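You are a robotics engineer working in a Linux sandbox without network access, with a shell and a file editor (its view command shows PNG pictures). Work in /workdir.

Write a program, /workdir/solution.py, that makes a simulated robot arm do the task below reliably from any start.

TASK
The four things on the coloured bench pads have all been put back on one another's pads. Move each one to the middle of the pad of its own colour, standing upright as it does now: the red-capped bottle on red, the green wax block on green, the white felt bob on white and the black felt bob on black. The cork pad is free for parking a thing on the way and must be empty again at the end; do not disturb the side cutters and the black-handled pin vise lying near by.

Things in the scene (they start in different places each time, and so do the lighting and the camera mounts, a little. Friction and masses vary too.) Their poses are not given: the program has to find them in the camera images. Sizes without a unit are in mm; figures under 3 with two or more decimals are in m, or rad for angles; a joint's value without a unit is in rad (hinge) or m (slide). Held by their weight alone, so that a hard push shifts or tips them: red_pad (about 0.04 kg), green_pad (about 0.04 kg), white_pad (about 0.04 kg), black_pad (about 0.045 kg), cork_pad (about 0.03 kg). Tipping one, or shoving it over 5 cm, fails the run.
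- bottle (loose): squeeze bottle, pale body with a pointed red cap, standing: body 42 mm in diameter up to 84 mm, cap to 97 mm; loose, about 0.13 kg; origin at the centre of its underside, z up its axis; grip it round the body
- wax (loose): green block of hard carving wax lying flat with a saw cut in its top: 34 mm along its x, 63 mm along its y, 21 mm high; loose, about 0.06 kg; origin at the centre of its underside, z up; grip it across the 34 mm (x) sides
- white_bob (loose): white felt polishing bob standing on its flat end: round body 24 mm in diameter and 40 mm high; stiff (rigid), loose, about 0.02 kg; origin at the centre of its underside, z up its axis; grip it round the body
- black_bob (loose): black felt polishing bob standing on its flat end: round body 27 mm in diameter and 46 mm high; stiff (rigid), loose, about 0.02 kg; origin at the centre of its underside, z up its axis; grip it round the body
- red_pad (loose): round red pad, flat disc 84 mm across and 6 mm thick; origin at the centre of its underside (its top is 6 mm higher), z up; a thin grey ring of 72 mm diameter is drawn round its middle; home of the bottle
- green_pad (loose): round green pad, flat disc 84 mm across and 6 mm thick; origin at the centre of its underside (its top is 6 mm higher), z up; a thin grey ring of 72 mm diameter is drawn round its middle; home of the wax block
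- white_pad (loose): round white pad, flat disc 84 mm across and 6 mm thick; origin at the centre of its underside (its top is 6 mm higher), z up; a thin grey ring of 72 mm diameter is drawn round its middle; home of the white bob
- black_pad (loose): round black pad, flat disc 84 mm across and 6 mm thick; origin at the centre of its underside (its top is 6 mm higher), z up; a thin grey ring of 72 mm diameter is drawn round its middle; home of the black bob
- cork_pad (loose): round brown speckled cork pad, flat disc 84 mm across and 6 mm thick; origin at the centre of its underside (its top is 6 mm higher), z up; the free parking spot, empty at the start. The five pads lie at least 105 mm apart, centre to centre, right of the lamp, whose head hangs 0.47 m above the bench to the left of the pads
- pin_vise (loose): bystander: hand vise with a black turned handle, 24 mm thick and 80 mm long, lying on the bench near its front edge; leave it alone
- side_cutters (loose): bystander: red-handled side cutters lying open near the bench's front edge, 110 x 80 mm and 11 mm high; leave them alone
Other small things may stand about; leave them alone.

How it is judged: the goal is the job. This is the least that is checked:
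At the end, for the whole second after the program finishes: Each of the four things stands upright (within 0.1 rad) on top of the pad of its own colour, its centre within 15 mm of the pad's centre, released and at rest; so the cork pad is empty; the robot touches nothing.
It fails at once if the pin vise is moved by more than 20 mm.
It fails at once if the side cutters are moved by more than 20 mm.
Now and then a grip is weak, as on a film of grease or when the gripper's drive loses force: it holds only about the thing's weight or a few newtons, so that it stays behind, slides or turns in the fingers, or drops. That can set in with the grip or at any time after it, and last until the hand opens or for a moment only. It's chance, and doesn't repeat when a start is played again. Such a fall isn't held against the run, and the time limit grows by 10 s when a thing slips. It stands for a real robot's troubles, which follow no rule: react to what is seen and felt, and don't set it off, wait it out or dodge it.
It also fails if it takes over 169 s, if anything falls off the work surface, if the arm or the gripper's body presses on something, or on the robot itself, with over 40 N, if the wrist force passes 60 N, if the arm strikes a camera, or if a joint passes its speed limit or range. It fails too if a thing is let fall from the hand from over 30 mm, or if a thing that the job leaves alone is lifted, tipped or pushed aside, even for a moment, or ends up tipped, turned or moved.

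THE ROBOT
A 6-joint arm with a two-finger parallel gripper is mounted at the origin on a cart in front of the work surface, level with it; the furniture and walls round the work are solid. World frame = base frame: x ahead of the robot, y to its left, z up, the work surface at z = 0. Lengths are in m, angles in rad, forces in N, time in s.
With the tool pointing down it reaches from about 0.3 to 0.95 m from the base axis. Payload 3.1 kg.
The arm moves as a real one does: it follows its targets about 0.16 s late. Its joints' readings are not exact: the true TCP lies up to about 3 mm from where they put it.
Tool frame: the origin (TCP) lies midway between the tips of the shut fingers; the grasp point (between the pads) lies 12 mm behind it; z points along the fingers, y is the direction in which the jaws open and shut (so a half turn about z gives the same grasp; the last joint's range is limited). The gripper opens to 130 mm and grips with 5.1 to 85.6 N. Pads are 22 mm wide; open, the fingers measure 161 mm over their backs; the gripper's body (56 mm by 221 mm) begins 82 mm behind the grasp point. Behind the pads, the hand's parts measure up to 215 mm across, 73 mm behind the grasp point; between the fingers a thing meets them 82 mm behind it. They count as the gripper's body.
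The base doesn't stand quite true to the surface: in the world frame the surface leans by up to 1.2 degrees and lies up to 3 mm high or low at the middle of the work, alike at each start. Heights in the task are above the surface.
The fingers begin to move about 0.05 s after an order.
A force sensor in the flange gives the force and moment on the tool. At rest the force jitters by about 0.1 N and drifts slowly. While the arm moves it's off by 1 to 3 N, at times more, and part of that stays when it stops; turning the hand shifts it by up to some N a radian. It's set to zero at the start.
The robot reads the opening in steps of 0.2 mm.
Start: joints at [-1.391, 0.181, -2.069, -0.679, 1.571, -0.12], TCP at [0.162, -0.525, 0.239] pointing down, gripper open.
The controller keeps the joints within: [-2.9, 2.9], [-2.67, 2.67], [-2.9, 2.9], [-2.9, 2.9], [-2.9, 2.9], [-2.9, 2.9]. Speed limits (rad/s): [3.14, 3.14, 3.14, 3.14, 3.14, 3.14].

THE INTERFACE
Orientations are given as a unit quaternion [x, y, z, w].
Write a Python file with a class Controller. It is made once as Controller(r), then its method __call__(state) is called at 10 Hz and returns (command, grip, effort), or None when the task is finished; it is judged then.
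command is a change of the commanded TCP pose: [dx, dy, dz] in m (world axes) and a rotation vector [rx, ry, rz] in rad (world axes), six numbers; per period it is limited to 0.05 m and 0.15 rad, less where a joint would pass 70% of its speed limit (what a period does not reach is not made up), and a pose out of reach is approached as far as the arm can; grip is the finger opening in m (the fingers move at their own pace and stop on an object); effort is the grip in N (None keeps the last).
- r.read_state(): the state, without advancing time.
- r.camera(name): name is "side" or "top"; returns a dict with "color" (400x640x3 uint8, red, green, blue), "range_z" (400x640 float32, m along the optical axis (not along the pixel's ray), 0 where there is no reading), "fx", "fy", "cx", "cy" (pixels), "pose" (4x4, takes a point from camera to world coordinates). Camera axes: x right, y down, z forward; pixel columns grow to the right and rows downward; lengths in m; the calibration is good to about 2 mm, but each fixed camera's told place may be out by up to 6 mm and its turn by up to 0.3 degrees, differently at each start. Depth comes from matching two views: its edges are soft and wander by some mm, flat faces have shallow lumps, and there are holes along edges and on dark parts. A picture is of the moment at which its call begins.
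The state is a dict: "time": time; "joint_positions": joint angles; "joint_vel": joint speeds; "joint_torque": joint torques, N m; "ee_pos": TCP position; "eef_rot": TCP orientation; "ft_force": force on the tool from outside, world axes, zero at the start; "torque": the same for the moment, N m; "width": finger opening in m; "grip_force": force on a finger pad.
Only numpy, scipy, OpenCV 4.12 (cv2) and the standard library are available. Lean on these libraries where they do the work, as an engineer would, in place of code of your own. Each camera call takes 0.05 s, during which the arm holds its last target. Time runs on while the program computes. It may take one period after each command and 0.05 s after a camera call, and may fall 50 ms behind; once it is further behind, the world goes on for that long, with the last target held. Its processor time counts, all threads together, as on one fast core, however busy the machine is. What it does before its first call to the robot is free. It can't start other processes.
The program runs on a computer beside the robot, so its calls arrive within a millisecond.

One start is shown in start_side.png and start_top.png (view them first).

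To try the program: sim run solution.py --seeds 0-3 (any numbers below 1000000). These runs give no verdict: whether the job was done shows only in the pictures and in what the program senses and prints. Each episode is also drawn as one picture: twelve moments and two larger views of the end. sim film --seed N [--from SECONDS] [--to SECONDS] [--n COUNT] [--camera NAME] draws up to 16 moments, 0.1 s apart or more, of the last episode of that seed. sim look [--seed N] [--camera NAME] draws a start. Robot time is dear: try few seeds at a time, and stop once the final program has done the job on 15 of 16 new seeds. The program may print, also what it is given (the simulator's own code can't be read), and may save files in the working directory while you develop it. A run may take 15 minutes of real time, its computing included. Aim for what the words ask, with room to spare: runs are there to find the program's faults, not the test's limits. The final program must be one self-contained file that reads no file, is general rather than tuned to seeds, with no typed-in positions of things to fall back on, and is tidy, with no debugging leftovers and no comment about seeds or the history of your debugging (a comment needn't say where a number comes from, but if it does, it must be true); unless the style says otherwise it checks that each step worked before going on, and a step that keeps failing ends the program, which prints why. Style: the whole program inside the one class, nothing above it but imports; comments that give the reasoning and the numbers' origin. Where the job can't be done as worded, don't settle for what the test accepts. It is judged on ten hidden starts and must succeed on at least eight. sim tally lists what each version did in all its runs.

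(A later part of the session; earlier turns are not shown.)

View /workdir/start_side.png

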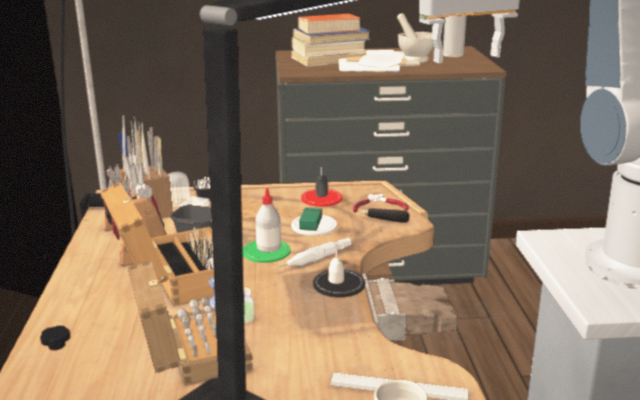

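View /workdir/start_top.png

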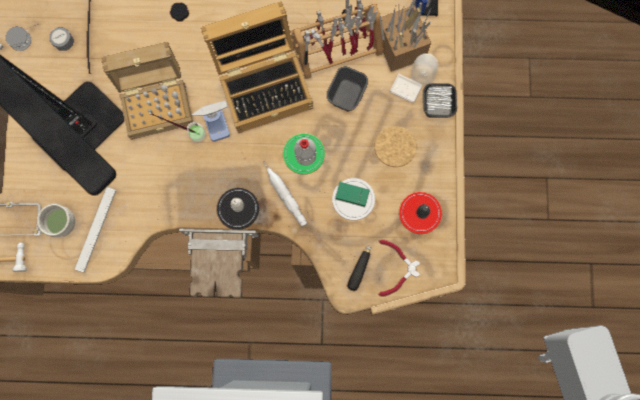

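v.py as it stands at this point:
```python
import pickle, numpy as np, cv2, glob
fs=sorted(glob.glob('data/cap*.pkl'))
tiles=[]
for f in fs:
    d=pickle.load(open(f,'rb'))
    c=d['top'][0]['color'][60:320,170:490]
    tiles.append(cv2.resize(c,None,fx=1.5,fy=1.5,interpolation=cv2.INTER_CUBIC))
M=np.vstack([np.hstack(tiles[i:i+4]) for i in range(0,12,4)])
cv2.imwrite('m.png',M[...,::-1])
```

```bash
cd /workdir; cat > solution.py <<'E'
import itertools
from types import SimpleNamespace

import cv2
import numpy as np
from scipy.optimize import linear_sum_assignment
from scipy.spatial import cKDTree
from scipy.spatial.transform import Rotation


class Controller:
    """Puts four things back on their own pads.

    The arm first feels the bench's height and shows its fingertips to the top camera, whose
    told pose may be out by more than a bob's radius. It then repeats: look, choose one move,
    make it. Every move is chosen from a fresh picture, so that the look checks the last move,
    and a thing that slipped, fell or toppled is just one more thing that is not home yet.

    Positions are (x, y, height above the bench). A hand pose is the grasp point followed by
    yaw and tilt; tilt turns the hand about the axis along which the jaws move.
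    """

    PERIOD = 0.1
    TIME_LIMIT = 169.0
    TRIES = 4  # moves of one thing that may go wrong before the program ends

    # Outlines are (height, radius). Diameters and body heights are the task's; the tapers, the
    # nozzle and the bobs' shanks were measured in the side camera's pictures. The grip heights
    # put the pads on the straight part, and keep the nozzle 10 mm short of the palm.
    THINGS = {
        "bottle": dict(home="red", width=0.042, grip=0.043, effort=20.0,
                       outline=[(0, .021), (.054, .021), (.084, .008), (.097, .009), (.098, .004), (.115, .002)]),
        "wax": dict(home="green", width=0.034, grip=0.017, effort=15.0, outline=None),
        "white bob": dict(home="white", width=0.024, grip=0.017, effort=12.0,
                          outline=[(0, .012), (.024, .012), (.040, .006), (.041, .001), (.060, .001)]),
        "black bob": dict(home="black", width=0.027, grip=0.018, effort=12.0,
                          outline=[(0, .0135), (.027, .0135), (.046, .007), (.047, .001), (.068, .001)]),
    }
    WAX_LENGTH, WAX_HEIGHT = 0.063, 0.021
    PAD_RADIUS, PAD_HEIGHT = 0.042, 0.006
    # Rough colours as the top camera shows them; they only have to be nearer than the others.
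    PAD_COLOURS = {"red": (225, 55, 50), "green": (85, 200, 115), "white": (230, 230, 228),
                   "black": (50, 48, 47), "cork": (200, 160, 105)}
    CENTRED = 0.007  # about half of the 15 mm allowed; the rest is left for errors of sight

    # The top view is resampled to a map of 1 mm cells (rows along x, columns along y) on the
    # level half-way up the pads. It spans the bench within reach and takes in the lamp's head.
    MAP_CORNER, MAP_SHAPE, CELL, MAP_LEVEL = np.array([0.30, -0.50]), (550, 950), 0.001, 0.003

    # Arm dimensions, fitted to logged joint angles and TCP poses.
    SHOULDER, OFFSET, UPPER_ARM, FOREARM, WRIST, TOOL = 0.2408, 0.0659, 0.4694, 0.3491, 0.19, 0.2446
    JOINT_RANGE = np.array([2.7, 2.4, 2.65, 2.65, 2.7, 2.75])  # some way inside the controller's
    TIP = 0.012  # from the grasp point to the fingertips
    TRAVEL = 0.16  # grasp point height at which the tips clear the bottle on its pad by 27 mm
    ROOM = 0.03  # more clearance than this counts as no better

    def __init__(self, r):
        self.r = r
        self.shapes = {name: self.surface(name, 0.001) for name in self.THINGS}
        self.hulls = {name: self.surface(name, 0.006) for name in self.THINGS}
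        self.camera_shift = np.zeros(3)
        self.bench = np.zeros(3)  # its world height is bench @ (x, y, 1)
        self.opening, self.effort = 0.13, 15.0
        self.steps = self.run()

    def __call__(self, state):
        self.state = state
        try:
            return next(self.steps), self.opening, self.effort
        except StopIteration:
            return None
        except RuntimeError as reason:
            print(f"Stopped at {state['time']:.0f} s: {reason}")
            return None

    # ------------------------------------------------------------------ the job

    def run(self):
        """The whole job, as a generator of one command per period."""
        yield from self.set_up()
        failures = dict.fromkeys(self.THINGS, 0)
        while not all(self.stands_on(thing, thing.home) for thing in self.things):
            move = self.choose_move()
            name = move.thing.name
            print(f"{self.state['time']:5.1f} s: {name} to the {move.pad} pad")
            trouble = yield from self.make_move(move)
            yield from self.withdraw()
            yield from self.look()
            thing = next(thing for thing in self.things if thing.name == name)
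            if trouble:
                print(f"         {trouble}")
            if not self.stands_on(thing, move.pad):
                failures[name] += 1
                print(f"         the {name} {'lies' if thing.pitch else 'stands'} "
                      f"{1000 * self.distance(thing, move.pad):.0f} mm from the middle of that pad")
                if failures[name] >= self.TRIES:
                    raise RuntimeError(f"{self.TRIES} moves of the {name} went wrong")
        print(f"Done at {self.state['time']:.0f} s; mm from the pads' middles: " + ", ".join(
            f"{thing.name} {1000 * self.distance(thing, thing.home):.0f}" for thing in self.things))

    def set_up(self):
        """Survey the bench, and tie what the camera sees to where the arm goes."""
        x_axis = Rotation.from_quat(self.state["eef_rot"]).apply([1, 0, 0])
        self.target = np.array(self.state["ee_pos"]), Rotation.from_quat(self.state["eef_rot"])
        shot = self.snap(8)
        self.seen_bench = self.fit_bench(shot)
        self.survey(shot)
        # The camera gives the bench's lean well; its height is taken as zero until it is felt.
        middle = np.mean(list(self.pads.values()), axis=0)
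        self.bench = np.r_[self.seen_bench[:2], -self.seen_bench[:2] @ middle]
        # The arm starts outside the camera's view of the bench, so it goes back there to look.
        self.pose = np.r_[self.to_bench(self.state["ee_pos"]) + [0, 0, self.TIP], np.arctan2(x_axis[1], x_axis[0]), 0]
        self.lookout = self.pose.copy()
        yield from self.feel_bench()
        yield from self.calibrate(middle)
        self.survey(shot)

    def feel_bench(self):
        """Touch the empty cork pad, since depth readings leave the height unsure by 10 mm."""
        spot = self.pads["cork"]
        level = self.PAD_HEIGHT + self.TIP
        poses = [np.r_[spot, level - 0.008, yaw, 0] for yaw in np.arange(-1.8, 1.3, 0.25)]
        self.set_obstacles(self.things)
        pose = max(poses, key=lambda pose: self.clearance(pose, 0) - 0.001 * abs(pose[3] + 0.3))
        self.opening = 0.0
        yield from self.go(self.at_height(pose, self.TRAVEL), 0.45)
        yield from self.settle()
        # Bench and arm may each be 3 mm out, and the lean adds a little.
        yield from self.go(self.at_height(pose, level + 0.011), 0.15)
        if not (yield from self.creep_down(level - 0.009)):
            raise RuntimeError("the fingertips found no cork pad where the camera showed it")
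        error = self.pose[2] - level
        self.bench[2] += error
        self.pose[2] -= error
        yield from self.go(self.at_height(pose, self.TRAVEL), 0.25)

    def calibrate(self, middle):
        """Show the shut fingertips to the top camera and shift the camera by the error seen."""
        # Grey fingers stand out best against bare wood; take the bare spot nearest the middle.
        bare = (np.abs(self.floor) < 0.005) & (np.linalg.norm(self.backdrop - self.wood, axis=2) < 45)
        for thing in self.things:
            bare &= ~self.footprint(thing, 10)
        cells = np.argwhere(cv2.distanceTransform(bare.astype(np.uint8), cv2.DIST_L2, 3) > 25)
        if not len(cells):
            raise RuntimeError("no bare patch of bench to show the fingers against")
        cell = cells[np.argmin(np.linalg.norm(cells - self.to_map(np.r_[middle, 0]), axis=1))]
        spot = self.from_map(cell, self.TRAVEL)
        # At a tilt of 0.8 rad the tips stand about 20 mm out from behind the gripper's body.
        yield from self.go(np.r_[spot, np.arctan2(spot[1], spot[0]), 0.8], 0.25)
        yield from self.settle()
        for _ in range(self.TRIES):
            yield from self.wait(2)
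            tip = self.to_bench(self.state["ee_pos"])
            fingers = Rotation.from_quat(self.state["eef_rot"]).apply(
                self.box((-0.011, -0.0105, -0.04), (0.011, 0.0105, 0), 0.0007)) + tip
            colour, _ = self.top_view(self.snap(3))
            centre = np.round(self.to_map(tip)).astype(int)
            model = self.blur(self.render(fingers, centre, 60) > 0, 1.5)[42:-42, 42:-42]
            colour = self.crop(colour, centre, 40)
            warmth = colour[..., 0] - colour[..., 2]
            grey = np.clip(1 - warmth / (self.wood[0] - self.wood[2]), 0, None).astype(np.float32)
            score = cv2.matchTemplate(grey, model, cv2.TM_CCOEFF_NORMED)
            if score.max() > 0.8:
                seen = self.from_map(centre + self.peak(score) - 22, 0) - self.from_map(centre, 0)
                self.camera_shift[:2] -= seen[:2] * (1 - tip[2] / self.eye[2])
                return
        raise RuntimeError("the top camera could not find the fingertips")

    def make_move(self, move):
        """Carry out one planned move. Returns what went wrong, if anything did."""
        thing = move.thing
        self.opening, self.effort = move.opening, thing.effort
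        yield from self.go(self.at_height(move.pick, self.TRAVEL), 0.45)
        yield from self.settle()
        if not (yield from self.go(move.pick, 0.1, self.pushed_back(8.0))):
            return "the fingers met something on the way down"
        yield from self.settle(trim=False)
        # Closing over three periods lets the first finger ease the thing to the middle.
        for self.opening in np.linspace(move.opening, thing.width - 0.006, 4)[1:]:
            yield from self.wait(1)
        yield from self.wait(3)
        held = self.state["width"]
        if abs(held - thing.width) > 0.004:
            yield from self.release(move.opening)
            return f"the fingers closed to {1000 * held:.0f} mm, which is not the {thing.name}'s width"

        # A thing that slides down lets the fingers in, since the round ones narrow upward.
        def slipping():
            return self.state["width"] < held - 0.0015 or self.state["grip_force"] < 0.4 * thing.effort

        def gone():
            return self.state["width"] < self.opening + 0.001

        if not (yield from self.go(move.path[0], 0.07, slipping)):
            yield from self.put_down(move.pick, move.opening)
            return "it slipped as it was lifted"
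        if not (yield from self.follow(move.path, 0.15, gone)):
            yield from self.release(move.opening)
            return "it slipped out on the way"
        yield from self.settle()
        yield from self.put_down(move.place, move.opening)

    def put_down(self, pose, opening):
        """Lower by feel, as the thing may hang lower than it was gripped, and let go."""
        if (yield from self.go(self.at_height(pose, min(pose[2] + 0.005, self.pose[2])), 0.05, self.pushed_back(5.0))):
            yield from self.creep_down(pose[2] - 0.003)
        yield from self.release(opening)

    def release(self, opening):
        for self.opening in np.linspace(self.state["width"], opening, 4)[1:]:
            yield from self.wait(1)
        yield from self.wait(2)

    def withdraw(self):
        """Rise straight up, then leave the camera's view, turning the hand no more than needed."""
        yield from self.go(self.at_height(self.pose, max(self.TRAVEL, self.pose[2])), 0.2)
        yield from self.go(np.r_[self.lookout[:3], np.clip(self.pose[3], -2.0, 0.5), 0], 0.45)

    # ------------------------------------------------------------------ planning

    def distance(self, thing, pad):
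        return np.linalg.norm(thing.position[:2] - self.pads[pad])

    def stands_on(self, thing, pad):
        return not thing.pitch and self.distance(thing, pad) < self.CENTRED

    def choose_move(self):
        """Send a thing home if its pad is free; otherwise park one to free a pad."""
        def covers(thing, pad):
            points = self.placed(self.hulls[thing.name], thing)
            return np.linalg.norm(points[:, :2] - self.pads[pad], axis=1).min() < 0.03

        # Toppled things come first, as they may roll. Then the wax, which can't topple, so
        # it is the one to be parked and handled twice where there is a choice.
        astray = sorted((thing for thing in self.things if not self.stands_on(thing, thing.home)),
                        key=lambda thing: (not thing.pitch, thing.name != "wax"))
        options = [(thing, thing.home) for thing in astray]
        options += [(thing, "cork") for thing in astray if thing.pitch or
                    any(other is not thing and covers(thing, other.home) for other in astray)]
        for thing, pad in options:
            others = [other for other in self.things if other is not thing]
            if not any(covers(other, pad) for other in others):
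                self.set_obstacles(others)
                move = self.plan_move(thing, pad)
                if move:
                    return move
        raise RuntimeError("no room for the hand to move any of: " + ", ".join(thing.name for thing in astray))

    def plan_move(self, thing, pad):
        """The grasp, set-down and path that leave most room, or None if there are none."""
        goal = np.r_[self.pads[pad], self.PAD_HEIGHT]
        points = self.placed(self.hulls[thing.name], thing)
        # The fingers open 13 mm wide of the thing on each side, or 7 mm where that won't fit.
        for opening in (thing.width + 0.026, thing.width + 0.014):
            for pick in self.best(self.grasps(thing, opening), opening)[:6]:
                hand = self.rotation(pick).inv()
                load, origin = hand.apply(points - pick[:3]), hand.apply(thing.position - pick[:3])
                # Tilting the hand through a right angle stands a lying thing up again.
                tilt = pick[4] + thing.pitch * np.cos(pick[3] - thing.yaw)
                places = []
                for turn in np.arange(-12, 13) * np.pi / 12:
                    place = np.r_[0, 0, 0, pick[3] + turn, tilt]
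                    place[:3] = goal - self.rotation(place).apply(origin)
                    places.append((0.003 * abs(turn), place))
                for place in self.best(places, opening)[:2]:
                    path = self.plan_path(pick, place, load, thing.width)
                    if path is not None:
                        return SimpleNamespace(thing=thing, pad=pad, opening=opening, pick=pick, place=place, path=path)
        return None

    def grasps(self, thing, opening):
        """Candidate (cost, pose) pairs; a cost is the clearance worth giving up to avoid it."""
        if thing.pitch:
            # The fingers point toward the base, so that the hand is above it once it stands.
            angles = [(thing.yaw + k * np.pi, -tilt * (-1) ** k, 0.01 * abs(tilt - np.pi / 4))
                      for k in range(-3, 3) for tilt in np.radians([30, 37, 45, 53, 60])]
        else:
            # A tilt swings the long body of the gripper away from a tall neighbour.
            yaws = np.arange(-7, 6) * np.pi / 12 if thing.outline else thing.yaw + np.arange(-2, 2) * np.pi
            angles = [(yaw, tilt, 0.04 * abs(tilt)) for yaw in yaws for tilt in (0, -0.3, 0.3, -0.55, 0.55)]
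        candidates = []
        for yaw, tilt, cost in angles:
            pose = np.r_[self.placed([0, 0, thing.grip], thing), yaw, tilt]
            hand = self.rotation(pose).apply(self.hand_points(opening)) + pose[:3]
            rise = max(0, 0.003 - np.min(hand[:, 2] - self.support(hand)))
            pose[2] += rise
            candidates.append((cost + rise + 0.002 * abs(yaw + 0.3), pose))
        return candidates

    def best(self, candidates, opening):
        """Those candidates that are in range and at least 8 mm from everything, best first."""
        ranked = []
        for cost, pose in candidates:
            room = self.clearance(pose, opening)
            if room > 0.008:
                ranked.append((cost - room, pose))
        return [pose for _, pose in sorted(ranked, key=lambda pair: pair[0])
                if self.clearance(self.at_height(pose, self.TRAVEL), opening) > 0.008]

    def plan_path(self, pick, place, load, width):
        """A level, bowed path. Low is preferred, as is keeping away from the bench's edge,
        so that a thing that drops does no harm."""
        t = np.linspace(0, 1, 21)[:, None]
        along = place[:2] - pick[:2]
        across = np.array([-along[1], along[0], 0, 0, 0]) / max(np.linalg.norm(along), 0.05)
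        paths = []
        for lift, bow in itertools.product((0.02, 0.035, 0.05, 0.07, 0.1, 0.14), np.linspace(-0.09, 0.09, 7)):
            path = pick + t * (place - pick) + 4 * t * (1 - t) * bow * across
            path[:, 2] = max(pick[2], place[2]) + lift
            inland = self.inland[tuple(np.clip((path[:, :2] - self.MAP_CORNER) / self.CELL,
                                               0, np.array(self.MAP_SHAPE) - 1).astype(int).T)]
            paths.append((lift + 0.2 * abs(bow) + np.mean(np.maximum(0.08 - inland, 0)), path))
        for _, path in sorted(paths, key=lambda pair: pair[0]):
            if all(self.clearance(pose, width, load) > 0.018 for pose in path):
                return path
        return None

    def set_obstacles(self, things):
        self.neighbours = cKDTree(np.vstack([self.placed(self.hulls[thing.name], thing) for thing in things]))

    def clearance(self, pose, opening, load=None):
        """Least distance from the hand, its load and the wrist to anything else; 0 if out of range."""
        arm = self.solve_arm(pose)
        if arm is None or np.any(np.abs(arm.joints) > self.JOINT_RANGE):
            return 0.0
        points = self.hand_points(opening)
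        points = self.rotation(pose).apply(points if load is None else np.vstack([points, load])) + pose[:3]
        radius = 0.065  # covers the wrist's and forearm's housings as the cameras show them
        room = min(self.ROOM, arm.spine[:, 2].min() - radius, np.inf if load is None else points[:, 2].min())
        for tree in (self.scenery, self.neighbours):
            room = min(room, tree.query(points, distance_upper_bound=self.ROOM)[0].min(),
                       tree.query(arm.spine, distance_upper_bound=self.ROOM + radius)[0].min() - radius)
        return room

    def support(self, points):
        """Height of whatever a thing would rest on below these points: a pad or the bench."""
        gaps = np.linalg.norm(np.asarray(points)[..., None, :2] - list(self.pads.values()), axis=-1)
        return self.PAD_HEIGHT * (gaps.min(axis=-1) < self.PAD_RADIUS)

    # ------------------------------------------------------------------ geometry

    @staticmethod
    def box(low, high, step):
        """Points on the faces of a box."""
        axes = [np.linspace(a, b, max(2, round((b - a) / step) + 1)) for a, b in zip(low, high)]
        points = np.stack(np.meshgrid(*axes), axis=-1).reshape(-1, 3)
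        return points[np.any((points == low) | (points == high), axis=1)]

    def surface(self, name, step):
        """Points on a thing, from the middle of its underside; the wax's length is along x."""
        spec = self.THINGS[name]
        if spec["outline"] is None:
            half = self.WAX_LENGTH / 2, spec["width"] / 2
            return self.box((-half[0], -half[1], 0), (*half, self.WAX_HEIGHT), step)
        outline = np.array([(0, 0), *spec["outline"]])
        run = np.r_[0, np.cumsum(np.linalg.norm(np.diff(outline, axis=0), axis=1))]
        rings = []
        for s in np.union1d(np.arange(0, run[-1], step), run):
            height, radius = np.interp(s, run, outline[:, 0]), np.interp(s, run, outline[:, 1])
            angle = np.linspace(0, 2 * np.pi, int(2 * np.pi * radius / step) + 2)[1:]
            rings.append(np.c_[radius * np.cos(angle), radius * np.sin(angle), np.full_like(angle, height)])
        return np.vstack(rings)

    def hand_points(self, opening):
        """Points on the hand, from the grasp point. Sizes are the task's, but for the
        fingertips' thickness, which was measured in the pictures."""
        if opening not in self.hands:
            y = opening / 2
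            finger = np.vstack([self.box((-0.011, y, -0.012), (0.011, y + 0.0105, self.TIP), 0.008),
                                self.box((-0.011, y, -0.073), (0.011, y + 0.0155, -0.02), 0.011)])
            slides = self.box((-0.028, -y - 0.0425, -0.082), (0.028, y + 0.0425, -0.073), 0.011)
            body = self.box((-0.028, -0.1105, -0.15), (0.028, 0.1105, -0.082), 0.011)
            self.hands[opening] = np.vstack([finger, finger * [1, -1, 1], slides, body[body[:, 2] > -0.15]])
        return self.hands[opening]

    @staticmethod
    def placed(points, thing):
        return Rotation.from_euler("ZY", [thing.yaw, thing.pitch]).apply(points) + thing.position

    @staticmethod
    def rotation(pose):
        return Rotation.from_euler("ZYX", [pose[3], -pose[4], np.pi])

    @staticmethod
    def at_height(pose, height):
        return np.r_[pose[:2], height, pose[3:]]

    def to_bench(self, point):
        return point - np.array([0, 0, self.bench @ np.r_[point[:2], 1]])

    def tcp(self, pose):
        """World position and rotation of the TCP for a hand pose."""
        rotation = self.rotation(pose)
        point = pose[:3] + rotation.apply([0, 0, self.TIP])
        return point + [0, 0, self.bench @ np.r_[point[:2], 1]], rotation

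    def solve_arm(self, pose):
        """Elbow-up joint angles and points along the wrist and forearm; None if out of reach."""
        point, rotation = self.tcp(pose)
        x, y, z = rotation.as_matrix().T
        wrist = point - self.TOOL * z
        base = np.arctan2(wrist[1], wrist[0]) - np.arcsin(self.OFFSET / np.hypot(*wrist[:2]))
        out, left = np.array([np.cos(base), np.sin(base), 0]), np.array([-np.sin(base), np.cos(base), 0])
        link = np.cross(z, left)
        link /= np.linalg.norm(link)
        knuckle = wrist - self.WRIST * link
        reach, rise = knuckle @ out, knuckle[2] - self.SHOULDER
        cosine = (reach ** 2 + rise ** 2 - self.UPPER_ARM ** 2 - self.FOREARM ** 2) / (2 * self.UPPER_ARM * self.FOREARM)
        if abs(cosine) > 0.97:
            return None
        bend = np.arccos(cosine)
        lean = np.arctan2(reach, rise) - np.arctan2(self.FOREARM * np.sin(bend), self.UPPER_ARM + self.FOREARM * cosine)
        # The last joint undoes the hand's yaw, which tells on which turn it is.
        roll = base - pose[3]
        roll += (np.arctan2(-y @ link, x @ link) - roll + np.pi) % (2 * np.pi) - np.pi
        joints = np.array([base, lean, -bend, np.arctan2(link @ out, link[2]) - lean - bend, np.arccos(-z @ left), roll])
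        elbow = self.UPPER_ARM * np.sin(lean) * out + [0, 0, self.SHOULDER + self.UPPER_ARM * np.cos(lean)]
        motor = knuckle - 1.5 * self.OFFSET * left
        spine = np.vstack([np.linspace(a, b, 6) for a, b in
                           ((wrist + 0.05 * z, wrist), (wrist, knuckle), (knuckle, motor), (knuckle, elbow))])
        return SimpleNamespace(joints=joints, spine=spine)

    # ------------------------------------------------------------------ motion

    def step_to(self, pose):
        """The command that brings the commanded pose to this hand pose."""
        (point, rotation), (last_point, last_rotation) = self.tcp(pose), self.target
        self.pose, self.target = np.array(pose), (point, rotation)
        return np.r_[point - last_point, (rotation * last_rotation.inv()).as_rotvec()]

    @staticmethod
    def wait(periods):
        for _ in range(periods):
            yield np.zeros(6)

    def go(self, pose, speed, stop=None):
        return (yield from self.follow(np.linspace(self.pose, pose, 11), speed, stop))

    def follow(self, path, speed, stop=None):
        """Run along a path, with ramps at both ends. Returns False if stop() cut it short."""
        arms = [self.solve_arm(pose) for pose in path]
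        if None in arms:
            raise RuntimeError("a pose on the way is out of reach")
        # Turns stay under the limits past which the controller drops part of a command:
        # 1.5 rad/s for the hand and 2.2 rad/s for a joint.
        legs = np.diff(path, axis=0)
        times = np.r_[0, np.cumsum(np.max([
            np.linalg.norm(legs[:, :3], axis=1) / speed, np.linalg.norm(legs[:, 3:], axis=1) / 1.2,
            np.abs(np.diff([arm.joints for arm in arms], axis=0)).max(axis=1) / 1.5], axis=0))]
        ramp = 5 if speed > 0.25 else 3
        count = int(np.ceil(times[-1] / self.PERIOD)) + ramp - 1
        shares = np.minimum(ramp, np.minimum(np.arange(1, count + 1), np.arange(count, 0, -1)))
        for time in times[-1] * np.cumsum(shares) / shares.sum():
            yield self.step_to([np.interp(time, times, column) for column in path.T])
            if stop and stop():
                return False
        return True

    def settle(self, trim=True):
        """Let the arm catch up (it lags 0.16 s), then take out what error is left."""
        yield from self.wait(3)
        if trim:
            point, rotation = self.target
            yield np.r_[point - self.state["ee_pos"],
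                        (rotation * Rotation.from_quat(self.state["eef_rot"]).inv()).as_rotvec()]

    def pushed_back(self, force):
        """A stop test for descents. The sensor's offset changes with the pose, so only a rise
        from now counts. On contact the command is taken back to where the arm got to."""
        rest = self.state["ft_force"][2]

        def stop():
            if self.state["ft_force"][2] - rest < force:
                return False
            self.pose[2] = self.to_bench(self.state["ee_pos"])[2] + self.TIP * np.cos(self.pose[4])
            return True
        return stop

    def creep_down(self, lowest):
        """Sink at 10 mm/s until something is felt, at most to this height. Returns whether it was."""
        yield from self.wait(3)
        touched = not (yield from self.go(self.at_height(self.pose, lowest), 0.01, self.pushed_back(2.5)))
        yield self.step_to(self.pose)
        return touched

    # ------------------------------------------------------------------ sight

    def snap(self, count):
        """The mean of some top pictures; one alone has about 4 mm of depth noise."""
        frames = [self.r.camera("top") for _ in range(count)]
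        depths = np.array([frame["range_z"] for frame in frames])
        return dict(frames[0], color=np.mean([frame["color"] for frame in frames], axis=0, dtype=np.float32),
                    range_z=depths.sum(axis=0) / np.maximum((depths > 0).sum(axis=0), 1))

    @staticmethod
    def cloud(shot):
        depth = shot["range_z"]
        v, u = np.indices(depth.shape)
        rays = np.dstack([(u - shot["cx"]) / shot["fx"], (v - shot["cy"]) / shot["fy"], np.ones_like(depth)])
        return (rays * depth[..., None]) @ shot["pose"][:3, :3].T + shot["pose"][:3, 3]

    def fit_bench(self, shot):
        """The bench's plane as the top camera sees it, fitted with a narrowing band."""
        points = self.cloud(shot).reshape(-1, 3)
        cells = (points[:, :2] - self.MAP_CORNER) / self.CELL
        points = points[np.all((cells > 0) & (cells < self.MAP_SHAPE), axis=1)]
        terms, plane = np.c_[points[:, :2], np.ones(len(points))], np.zeros(3)
        for band in (0.025, 0.012, 0.008, 0.005, 0.004, 0.004):
            near = np.abs(terms @ plane - points[:, 2]) < band
            plane = np.linalg.lstsq(terms[near], points[near, 2], rcond=None)[0]
        return plane

    def top_view(self, shot):
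        """Colour and height above the bench for each cell of the map."""
        def seen_level(xy):
            return xy @ self.seen_bench[:2] + self.seen_bench[2]

        points, known = self.cloud(shot), shot["range_z"] > 0
        height = np.where(known, points[..., 2] - seen_level(points[..., :2]), 0).astype(np.float32)
        height = np.where(known, height, self.blur(height, 2) / np.maximum(self.blur(known, 2), 1e-6))
        turn, eye = shot["pose"][:3, :3], shot["pose"][:3, 3]
        self.eye = eye - [0, 0, seen_level(eye[:2])] + self.camera_shift
        xy = np.dstack(np.indices(self.MAP_SHAPE)) * self.CELL + self.MAP_CORNER - self.camera_shift[:2]
        rays = (np.dstack([xy, seen_level(xy) + self.MAP_LEVEL]) - eye) @ turn
        pixels = (rays[..., :2] / rays[..., 2:] * [shot["fx"], shot["fy"]] + [shot["cx"], shot["cy"]]).astype(np.float32)
        return cv2.remap(shot["color"], pixels, None, cv2.INTER_LINEAR), cv2.remap(height, pixels, None, cv2.INTER_LINEAR)

    def to_map(self, points):
        """The cells in which the camera sees these points."""
        scale = (self.eye[2] - self.MAP_LEVEL) / (self.eye[2] - points[..., 2:])
        return (self.eye[:2] + (points[..., :2] - self.eye[:2]) * scale - self.MAP_CORNER) / self.CELL

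    def from_map(self, cells, height):
        """The points at a given height that the camera sees in these cells."""
        height = np.asarray(height, float)[..., None]
        scale = (self.eye[2] - height) / (self.eye[2] - self.MAP_LEVEL)
        xy = self.eye[:2] + (cells * self.CELL + self.MAP_CORNER - self.eye[:2]) * scale
        return np.concatenate([xy, height], axis=-1)

    @staticmethod
    def blur(image, sigma):
        return cv2.GaussianBlur(image.astype(np.float32), (0, 0), sigma)

    @staticmethod
    def crop(image, centre, half):
        return cv2.getRectSubPix(image, (2 * half + 1, 2 * half + 1), (float(centre[1]), float(centre[0])))

    @staticmethod
    def peak(image):
        return np.array(np.unravel_index(np.argmax(image), image.shape))

    def disc(self, centre, radius):
        cell = np.round((centre - self.MAP_CORNER) / self.CELL * 16).astype(int)
        mask = np.zeros(self.MAP_SHAPE, np.uint8)
        return cv2.circle(mask, cell[::-1].tolist(), round(radius / self.CELL * 16), 1, -1, shift=4) > 0

    def render(self, points, centre, half):
        """The heights that these points would show in a square of the map round a cell."""
        cells = np.clip(np.round(self.to_map(points) - centre).astype(int) + half, 0, 2 * half)
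        image = np.zeros((2 * half + 1, 2 * half + 1), np.float32)
        np.maximum.at(image, tuple(cells.T), np.maximum(points[:, 2], 1e-4).astype(np.float32))
        return cv2.morphologyEx(image, cv2.MORPH_CLOSE, np.ones((3, 3)))

    def footprint(self, thing, margin):
        """The cells that a thing hides, widened by a margin in cells."""
        cells = np.round(self.to_map(self.placed(self.hulls[thing.name], thing))[:, ::-1]).astype(np.int32)
        outline, mask = cv2.convexHull(cells), np.zeros(self.MAP_SHAPE, np.uint8)
        return cv2.polylines(cv2.fillConvexPoly(mask, outline, 1), [outline], True, 1, 2 * margin) > 0

    def rim_score(self, colour):
        """How fully each cell is ringed by an edge at a pad's radius. Faint edges count as much
        as strong ones, and hue as much as brightness: the cork differs from the wood only a little."""
        offsets = np.mgrid[-47:48, -47:48].astype(np.float32)
        radius = np.maximum(np.hypot(*offsets), 1)
        ring = np.exp(-0.5 * (radius - self.PAD_RADIUS / self.CELL) ** 2)
        kernels = offsets / radius * ring / ring.sum()
        red, green, blue = cv2.split(self.blur(colour, 1) + 10)
        score = 0
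        for channel, noise in ((red - blue, 0.6), (red - green, 0.6), (green, 2.0)):
            slopes = np.gradient(channel)
            strength = np.hypot(*slopes) + noise
            score += np.abs(sum(cv2.filter2D(slope / strength, -1, kernel) for slope, kernel in zip(slopes, kernels)))
        return score

    def find_pads(self, colour, height):
        """The five best circles at pad height, named by the colour inside their rims."""
        score = self.rim_score(colour)
        centres, tints = [], []
        while len(centres) < len(self.PAD_COLOURS):
            if score.max() < 0.4:
                raise RuntimeError(f"only {len(centres)} of the pads were found")
            centre = self.peak(score) * self.CELL + self.MAP_CORNER
            rim = self.disc(centre, 0.039) & ~self.disc(centre, 0.028)
            flat = 0 < np.percentile(height[rim], 25) < 0.012
            score[self.disc(centre, 0.09 if flat else 0.01)] = 0
            if flat:
                centres.append(centre)
                tints.append(np.median(colour[rim], axis=0))
        _, order = linear_sum_assignment(np.linalg.norm(np.array(list(self.PAD_COLOURS.values()))[:, None] - tints, axis=2))
        self.pads = {name: centres[i] for name, i in zip(self.PAD_COLOURS, order)}
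        self.tints = {name: tints[i] for name, i in zip(self.PAD_COLOURS, order)}

    def survey(self, shot):
        """Find the pads and the things in the first picture, and keep the rest as scenery."""
        colour, height = self.top_view(shot)
        self.find_pads(colour, height)
        self.wood = np.median(colour[np.abs(height) < 0.003], axis=0)
        self.inland = cv2.distanceTransform((height > -0.012).astype(np.uint8), cv2.DIST_L2, 3) * self.CELL
        # The bottle leans out past its pad in the picture, so the things are found once with only
        # the pads wiped from the scenery, and again with their own outlines wiped as well.
        loose = np.any([self.disc(centre, 0.05) for centre in self.pads.values()], axis=0)
        for _ in range(2):
            self.bare_colour, self.bare_height = np.where(loose[..., None], self.wood, colour), np.where(loose, 0, height)
            self.find_things(colour, height)
            loose |= np.any([self.footprint(thing, 12) for thing in self.things], axis=0)
        heights = self.blur(self.bare_height, 2)[::4, ::4]
        raised = heights > 0.008  # clear of the depth's lumps
        tops = self.from_map(4 * np.argwhere(raised), heights[raised])
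        # All but the overhanging lamp is taken to be solid down to the bench.
        self.scenery = cKDTree(np.vstack([tops] + [tops[(tops[:, 2] > drop) & (tops[:, 2] < 0.3)] - [0, 0, drop]
                                                   for drop in np.arange(0.01, 0.3, 0.01)]))

    def look(self):
        """Find the pads, which a knock may have shifted, and the things anew."""
        for tries_left in reversed(range(self.TRIES)):
            yield from self.wait(2)
            colour, height = self.top_view(self.snap(4))
            for name, centre in self.pads.items():
                cell = np.round((centre - self.MAP_CORNER) / self.CELL)
                score = self.rim_score(self.crop(colour, cell, 80))[50:-50, 50:-50]
                if score.max() > 0.4:
                    self.pads[name] = (cell + self.peak(score) - 30) * self.CELL + self.MAP_CORNER
            try:
                return self.find_things(colour, height)
            except RuntimeError:
                if not tries_left:
                    raise

    def find_things(self, colour, height):
        """Find each thing, wherever it stands or lies, by what differs from the empty bench."""
        self.backdrop, self.floor = self.bare_colour.copy(), self.bare_height.copy()
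        for name, centre in self.pads.items():
            pad = self.disc(centre, self.PAD_RADIUS)
            self.backdrop[pad], self.floor[pad] = self.tints[name], self.PAD_HEIGHT
        change = np.linalg.norm(colour - self.backdrop, axis=2)
        change = cv2.morphologyEx(change, cv2.MORPH_OPEN, np.ones((5, 5)))  # drops rims and drawn rings
        # Depth flickers at the edges of the bench and of tall scenery.
        steady = (self.inland > 0.005) & (cv2.dilate(self.floor, np.ones((9, 9))) < 0.035)
        rise = np.where(steady, height - self.floor, 0).astype(np.float32)
        self.things = []

        def find(name, cell):
            self.things.append(self.fit_thing(name, cell, change, rise))
            hidden = self.footprint(self.things[-1], 6)
            rise[hidden], change[hidden] = 0, 0

        # The bottle is by far the bulkiest, and the wax the only green one. Of the two
        # bumps that are then left, the darker is the black bob.
        find("bottle", self.peak(self.blur(rise, 16)))
        find("wax", self.peak(self.blur(rise * (colour[..., 1] > 1.15 * colour[..., 0]), 10)))
        bumps, cells = self.blur(rise, 6), []
        for _ in range(2):
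            cells.append(self.peak(bumps))
            cv2.circle(bumps, cells[-1][::-1].tolist(), 30, 0, -1)
        cells.sort(key=lambda cell: np.median(self.crop(colour, cell, 5)))
        find("black bob", cells[0])
        find("white bob", cells[1])

    def fit_thing(self, name, cell, change, rise):
        """Match a thing's outline and heights near a cell, in each posture that it can have.
        The outline is sharper; the heights serve where a thing has its pad's colour."""
        spec = self.THINGS[name]
        half, play = (85, 25) if name == "bottle" else (55, 15)
        contrast = np.clip(np.median(self.crop(change, cell, 6)), 15, 60)
        outline = 2 * np.minimum(self.crop(change, cell, half + play) / contrast, 1) - 1
        heights = self.crop(rise, cell, half + play)
        floor = self.support(self.from_map(cell, 0.02))

        def fit(yaw, pitch):
            thing = SimpleNamespace(name=name, yaw=yaw, pitch=pitch, position=np.zeros(3), **spec)
            thing.position[2] = floor + (spec["width"] / 2 if pitch else 0)
            middle = self.placed([0, 0, spec["grip"]], thing)
            thing.position[:2] = (self.from_map(cell, middle[2]) - middle)[:2]
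            model = self.render(self.placed(self.shapes[name], thing), cell, half)
            # The blur is about the depth's softness; 15 mm of height weighs as much as a wrong colour.
            soft = self.blur(np.maximum(model - floor, 0), 4)
            overlap = cv2.matchTemplate(heights, soft, cv2.TM_CCORR)
            score = self.blur(cv2.matchTemplate(outline, (model > 0).astype(np.float32), cv2.TM_CCORR)
                              + (2 * overlap - np.sum(soft ** 2)) / 0.015 ** 2, 1)
            best = self.peak(score)
            thing.position[:2] += (best - play) * self.CELL
            thing.score, thing.bulk = score.max(), overlap[tuple(best)] / np.sum(soft ** 2)
            return thing

        def fit_turned(span, pitch):
            yaw = max((fit(yaw, pitch) for yaw in np.radians(np.arange(0, span, 20))), key=lambda thing: thing.score).yaw
            return [fit(yaw + turn, pitch) for turn in np.radians(np.arange(-12, 13, 3))]

        fits = [fit(0, 0), *fit_turned(360, np.pi / 2)] if spec["outline"] else fit_turned(180, 0)
        thing = max(fits, key=lambda thing: thing.score)
        if not 0.5 < thing.bulk < 1.5:
            raise RuntimeError(f"the {name} is not to be seen in a posture that the hand can deal with")
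        return thing
E
sed -i 's/^        self.camera_shift = np.zeros(3)/        self.hands = {}\n        self.camera_shift = np.zeros(3)/' solution.py
cat > t1.py <<'E'
import pickle, numpy as np, cv2, glob, time, sys
from solution import Controller
cv2.setNumThreads(1)
np.set_printoptions(precision=4,suppress=True,linewidth=200)
class R:
    def __init__(s,fr): s.fr=fr;s.i=0
    def camera(s,n): s.i+=1; return s.fr[s.i%len(s.fr)]
def draw(c,shot,things=None):
    col,h=c.top_view(shot);im=np.clip(col,0,255).astype(np.uint8);im=cv2.resize(im,None,fx=2,fy=2)
    for p in c.pads.values():
        q=(p-c.MAP_CORNER)*2000+.5;cv2.circle(im,(int(q[1]*16),int(q[0]*16)),84*16,(0,0,255),1,cv2.LINE_AA,4)
    for t in things or c.things:
        cells=np.round((c.to_map(c.placed(c.shapes[t.name][c.shapes[t.name][:,2]<{'bottle':.2,'wax':1,'white bob':.04,'black bob':.046}[t.name]],t))[:,::-1]*2+.5)).astype(np.int32)
        cv2.polylines(im,[cv2.convexHull(cells)],True,(255,255,0),1)
    return im[...,::-1]
if __name__=='__main__':
  T=[]
  for f in sorted(glob.glob('data/cap*.pkl')):
    d=pickle.load(open(f,'rb'));c=Controller(R(d['top']));c.state=d['st']
    t=time.process_time();shot=c.snap(4);c.seen_bench=c.fit_bench(shot);c.survey(shot);t1=time.process_time()
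    col,h=c.top_view(shot);s=c.rim_score(col);v={k:round(float(s[tuple(np.round((p-c.MAP_CORNER)*1000).astype(int))]),2) for k,p in c.pads.items()}
    for p in c.pads.values(): s[c.disc(p,.09)]=0
    t2=time.process_time();m=c.choose_move();t3=time.process_time()
    print(f,'%.2f %.2f'%(t1-t,t3-t2),c.seen_bench,v,'next %.2f'%s.max(),[(x.name,round(x.pitch),round(float(x.bulk),2)) for x in c.things]);print('     ',m.thing.name,m.pad,m.pick,m.place,m.path[10])
    T.append(cv2.resize(draw(c,shot)[260:840,180:1200],None,fx=.65,fy=.65,interpolation=cv2.INTER_AREA))
  cv2.imwrite('m.png',np.vstack([np.hstack(T[i:i+3]) for i in range(0,12,3)]))
E
OPENBLAS_NUM_THREADS=1 python3 t1.py
```

View /workdir/m.png

```text
data/cap00.pkl 4.28 0.31 [ 0.001  -0.0094  0.0055] {'red': 2.81, 'green': 2.38, 'white': 2.68, 'black': 2.44, 'cork': 1.66} next 1.52 [('bottle', 0, 1.01), ('wax', 0, 0.96), ('black bob', 0, 0.85), ('white bob', 0, 0.92)]
      wax cork [ 0.5063  0.0127  0.023  -1.3963  0.    ] [ 0.5    -0.344   0.023  -1.3963  0.    ] [ 0.4432 -0.1646  0.058  -1.3963  0.    ]
data/cap01.pkl 4.16 0.10 [-0.0004 -0.0053 -0.0002] {'red': 2.77, 'green': 2.52, 'white': 2.63, 'black': 2.66, 'cork': 2.05} next 1.69 [('bottle', 0, 1.04), ('wax', 0, 0.89), ('black bob', 0, 0.91), ('white bob', 0, 0.8)]
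      wax cork [ 0.4797 -0.3341  0.023  -0.2967  0.    ] [ 0.624  -0.287   0.023  -0.2967  0.    ] [ 0.5611 -0.339   0.043  -0.2967  0.    ]
data/cap02.pkl 4.64 0.23 [ 0.0063 -0.0073 -0.0053] {'red': 2.82, 'green': 2.1, 'white': 2.62, 'black': 2.68, 'cork': 2.47} next 1.68 [('bottle', 0, 0.97), ('wax', 0, 0.88), ('black bob', 0, 0.88), ('white bob', 0, 0.82)]
      wax cork [ 0.5229 -0.208   0.023  -0.9425  0.    ] [ 0.502   0.019   0.023  -0.9425  0.    ] [ 0.5423 -0.0918  0.073  -0.9425  0.    ]
data/cap03.pkl 4.05 0.10 [ 0.0026 -0.0131 -0.0058] {'red': 2.71, 'green': 2.76, 'white': 2.7, 'black': 2.7, 'cork': 1.72} next 1.61 [('bottle', 0, 1.01), ('wax', 0, 0.91), ('black bob', 0, 0.82), ('white bob', 0, 0.83)]
      wax cork [ 0.526  -0.2268  0.023  -0.1571  0.    ] [ 0.608  -0.116   0.023  -0.1571  0.    ] [ 0.567  -0.1714  0.043  -0.1571  0.    ]
data/cap04.pkl 3.99 0.28 [-0.0004 -0.0075 -0.0063] {'red': 2.22, 'green': 2.73, 'white': 2.71, 'black': 2.56, 'cork': 1.78} next 1.64 [('bottle', 0, 0.94), ('wax', 0, 0.86), ('black bob', 0, 0.93), ('white bob', 0, 0.95)]
      wax cork [ 0.6168 -0.1045  0.023   0.5061  0.    ] [ 0.495  -0.334   0.023   0.5061  0.    ] [ 0.4764 -0.1771  0.073   0.5061  0.    ]
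data/cap05.pkl 3.92 0.13 [ 0.0033 -0.0095 -0.0085] {'red': 2.68, 'green': 2.77, 'white': 2.66, 'black': 2.64, 'cork': 2.01} next 1.63 [('bottle', 0, 0.97), ('wax', 0, 0.8), ('black bob', 0, 0.81), ('white bob', 0, 0.81)]
      wax cork [0.504  0.0263 0.023  1.1519 0.    ] [ 0.513  -0.201   0.023   1.4137  0.    ] [ 0.5385 -0.0861  0.058   1.2828  0.    ]
data/cap06.pkl 3.95 0.20 [ 0.0053 -0.012  -0.0049] {'red': 2.56, 'green': 2.73, 'white': 2.69, 'black': 2.62, 'cork': 2.3} next 1.58 [('bottle', 0, 1.02), ('wax', 0, 0.97), ('black bob', 0, 0.9), ('white bob', 0, 0.79)]
      wax cork [ 0.4835 -0.3541  0.023  -0.5411  0.    ] [ 0.501   0.017   0.023  -0.5411  0.    ] [ 0.4623 -0.1671  0.073  -0.5411  0.    ]
data/cap07.pkl 3.99 0.44 [ 0.0078 -0.0091  0.0006] {'red': 2.56, 'green': 2.78, 'white': 2.71, 'black': 2.65, 'cork': 1.58} next 1.41 [('bottle', 0, 0.96), ('wax', 0, 1.03), ('black bob', 0, 0.63), ('white bob', 0, 0.76)]
      wax cork [0.4993 0.0245 0.023  0.4014 0.    ] [ 0.722 -0.38   0.023  0.925  0.   ] [ 0.6369 -0.1633  0.093   0.6632  0.    ]
data/cap08.pkl 4.10 0.38 [-0.0009 -0.0103  0.001 ] {'red': 2.74, 'green': 2.78, 'white': 2.68, 'black': 2.66, 'cork': 1.76} next 1.51 [('bottle', 0, 1.01), ('wax', 0, 0.86), ('black bob', 0, 0.79), ('white bob', 0, 0.94)]
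      wax cork [ 0.6222 -0.3104  0.023   0.6458  0.    ] [ 0.725  -0.387   0.023   0.9076  0.    ] [ 0.6736 -0.3487  0.093   0.7767  0.    ]
data/cap09.pkl 4.05 0.34 [ 0.0052 -0.0104 -0.0043] {'red': 2.52, 'green': 2.78, 'white': 2.71, 'black': 2.39, 'cork': 2.2} next 1.60 [('bottle', 0, 1.0), ('wax', 0, 0.97), ('black bob', 0, 0.89), ('white bob', 0, 0.78)]
      wax cork [ 0.5119  0.0205  0.023  -0.4538  0.    ] [ 0.493  -0.34    0.023  -0.4538  0.    ] [ 0.4425 -0.1566  0.058  -0.4538  0.    ]
data/cap10.pkl 3.89 0.09 [ 0.0042 -0.0041  0.0056] {'red': 2.79, 'green': 2.46, 'white': 2.5, 'black': 2.62, 'cork': 1.79} next 1.63 [('bottle', 0, 0.92), ('wax', 0, 0.89), ('black bob', 0, 0.83), ('white bob', 0, 0.79)]
      wax cork [ 0.5131 -0.1993  0.023  -1.6406  0.    ] [ 0.615  -0.115   0.023  -1.6406  0.    ] [ 0.5641 -0.1571  0.043  -1.6406  0.    ]
data/cap11.pkl 3.93 0.12 [ 0.0015 -0.0098 -0.003 ] {'red': 2.81, 'green': 2.52, 'white': 2.66, 'black': 2.69, 'cork': 2.3} next 1.62 [('bottle', 0, 0.98), ('wax', 0, 0.96), ('black bob', 0, 0.74), ('white bob', 0, 0.84)]
      wax cork [ 0.5965 -0.1057  0.023   0.8901  0.    ] [0.486  0.02   0.023  0.8901 0.    ] [ 0.5863 -0.0032  0.043   0.8901  0.    ]
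```

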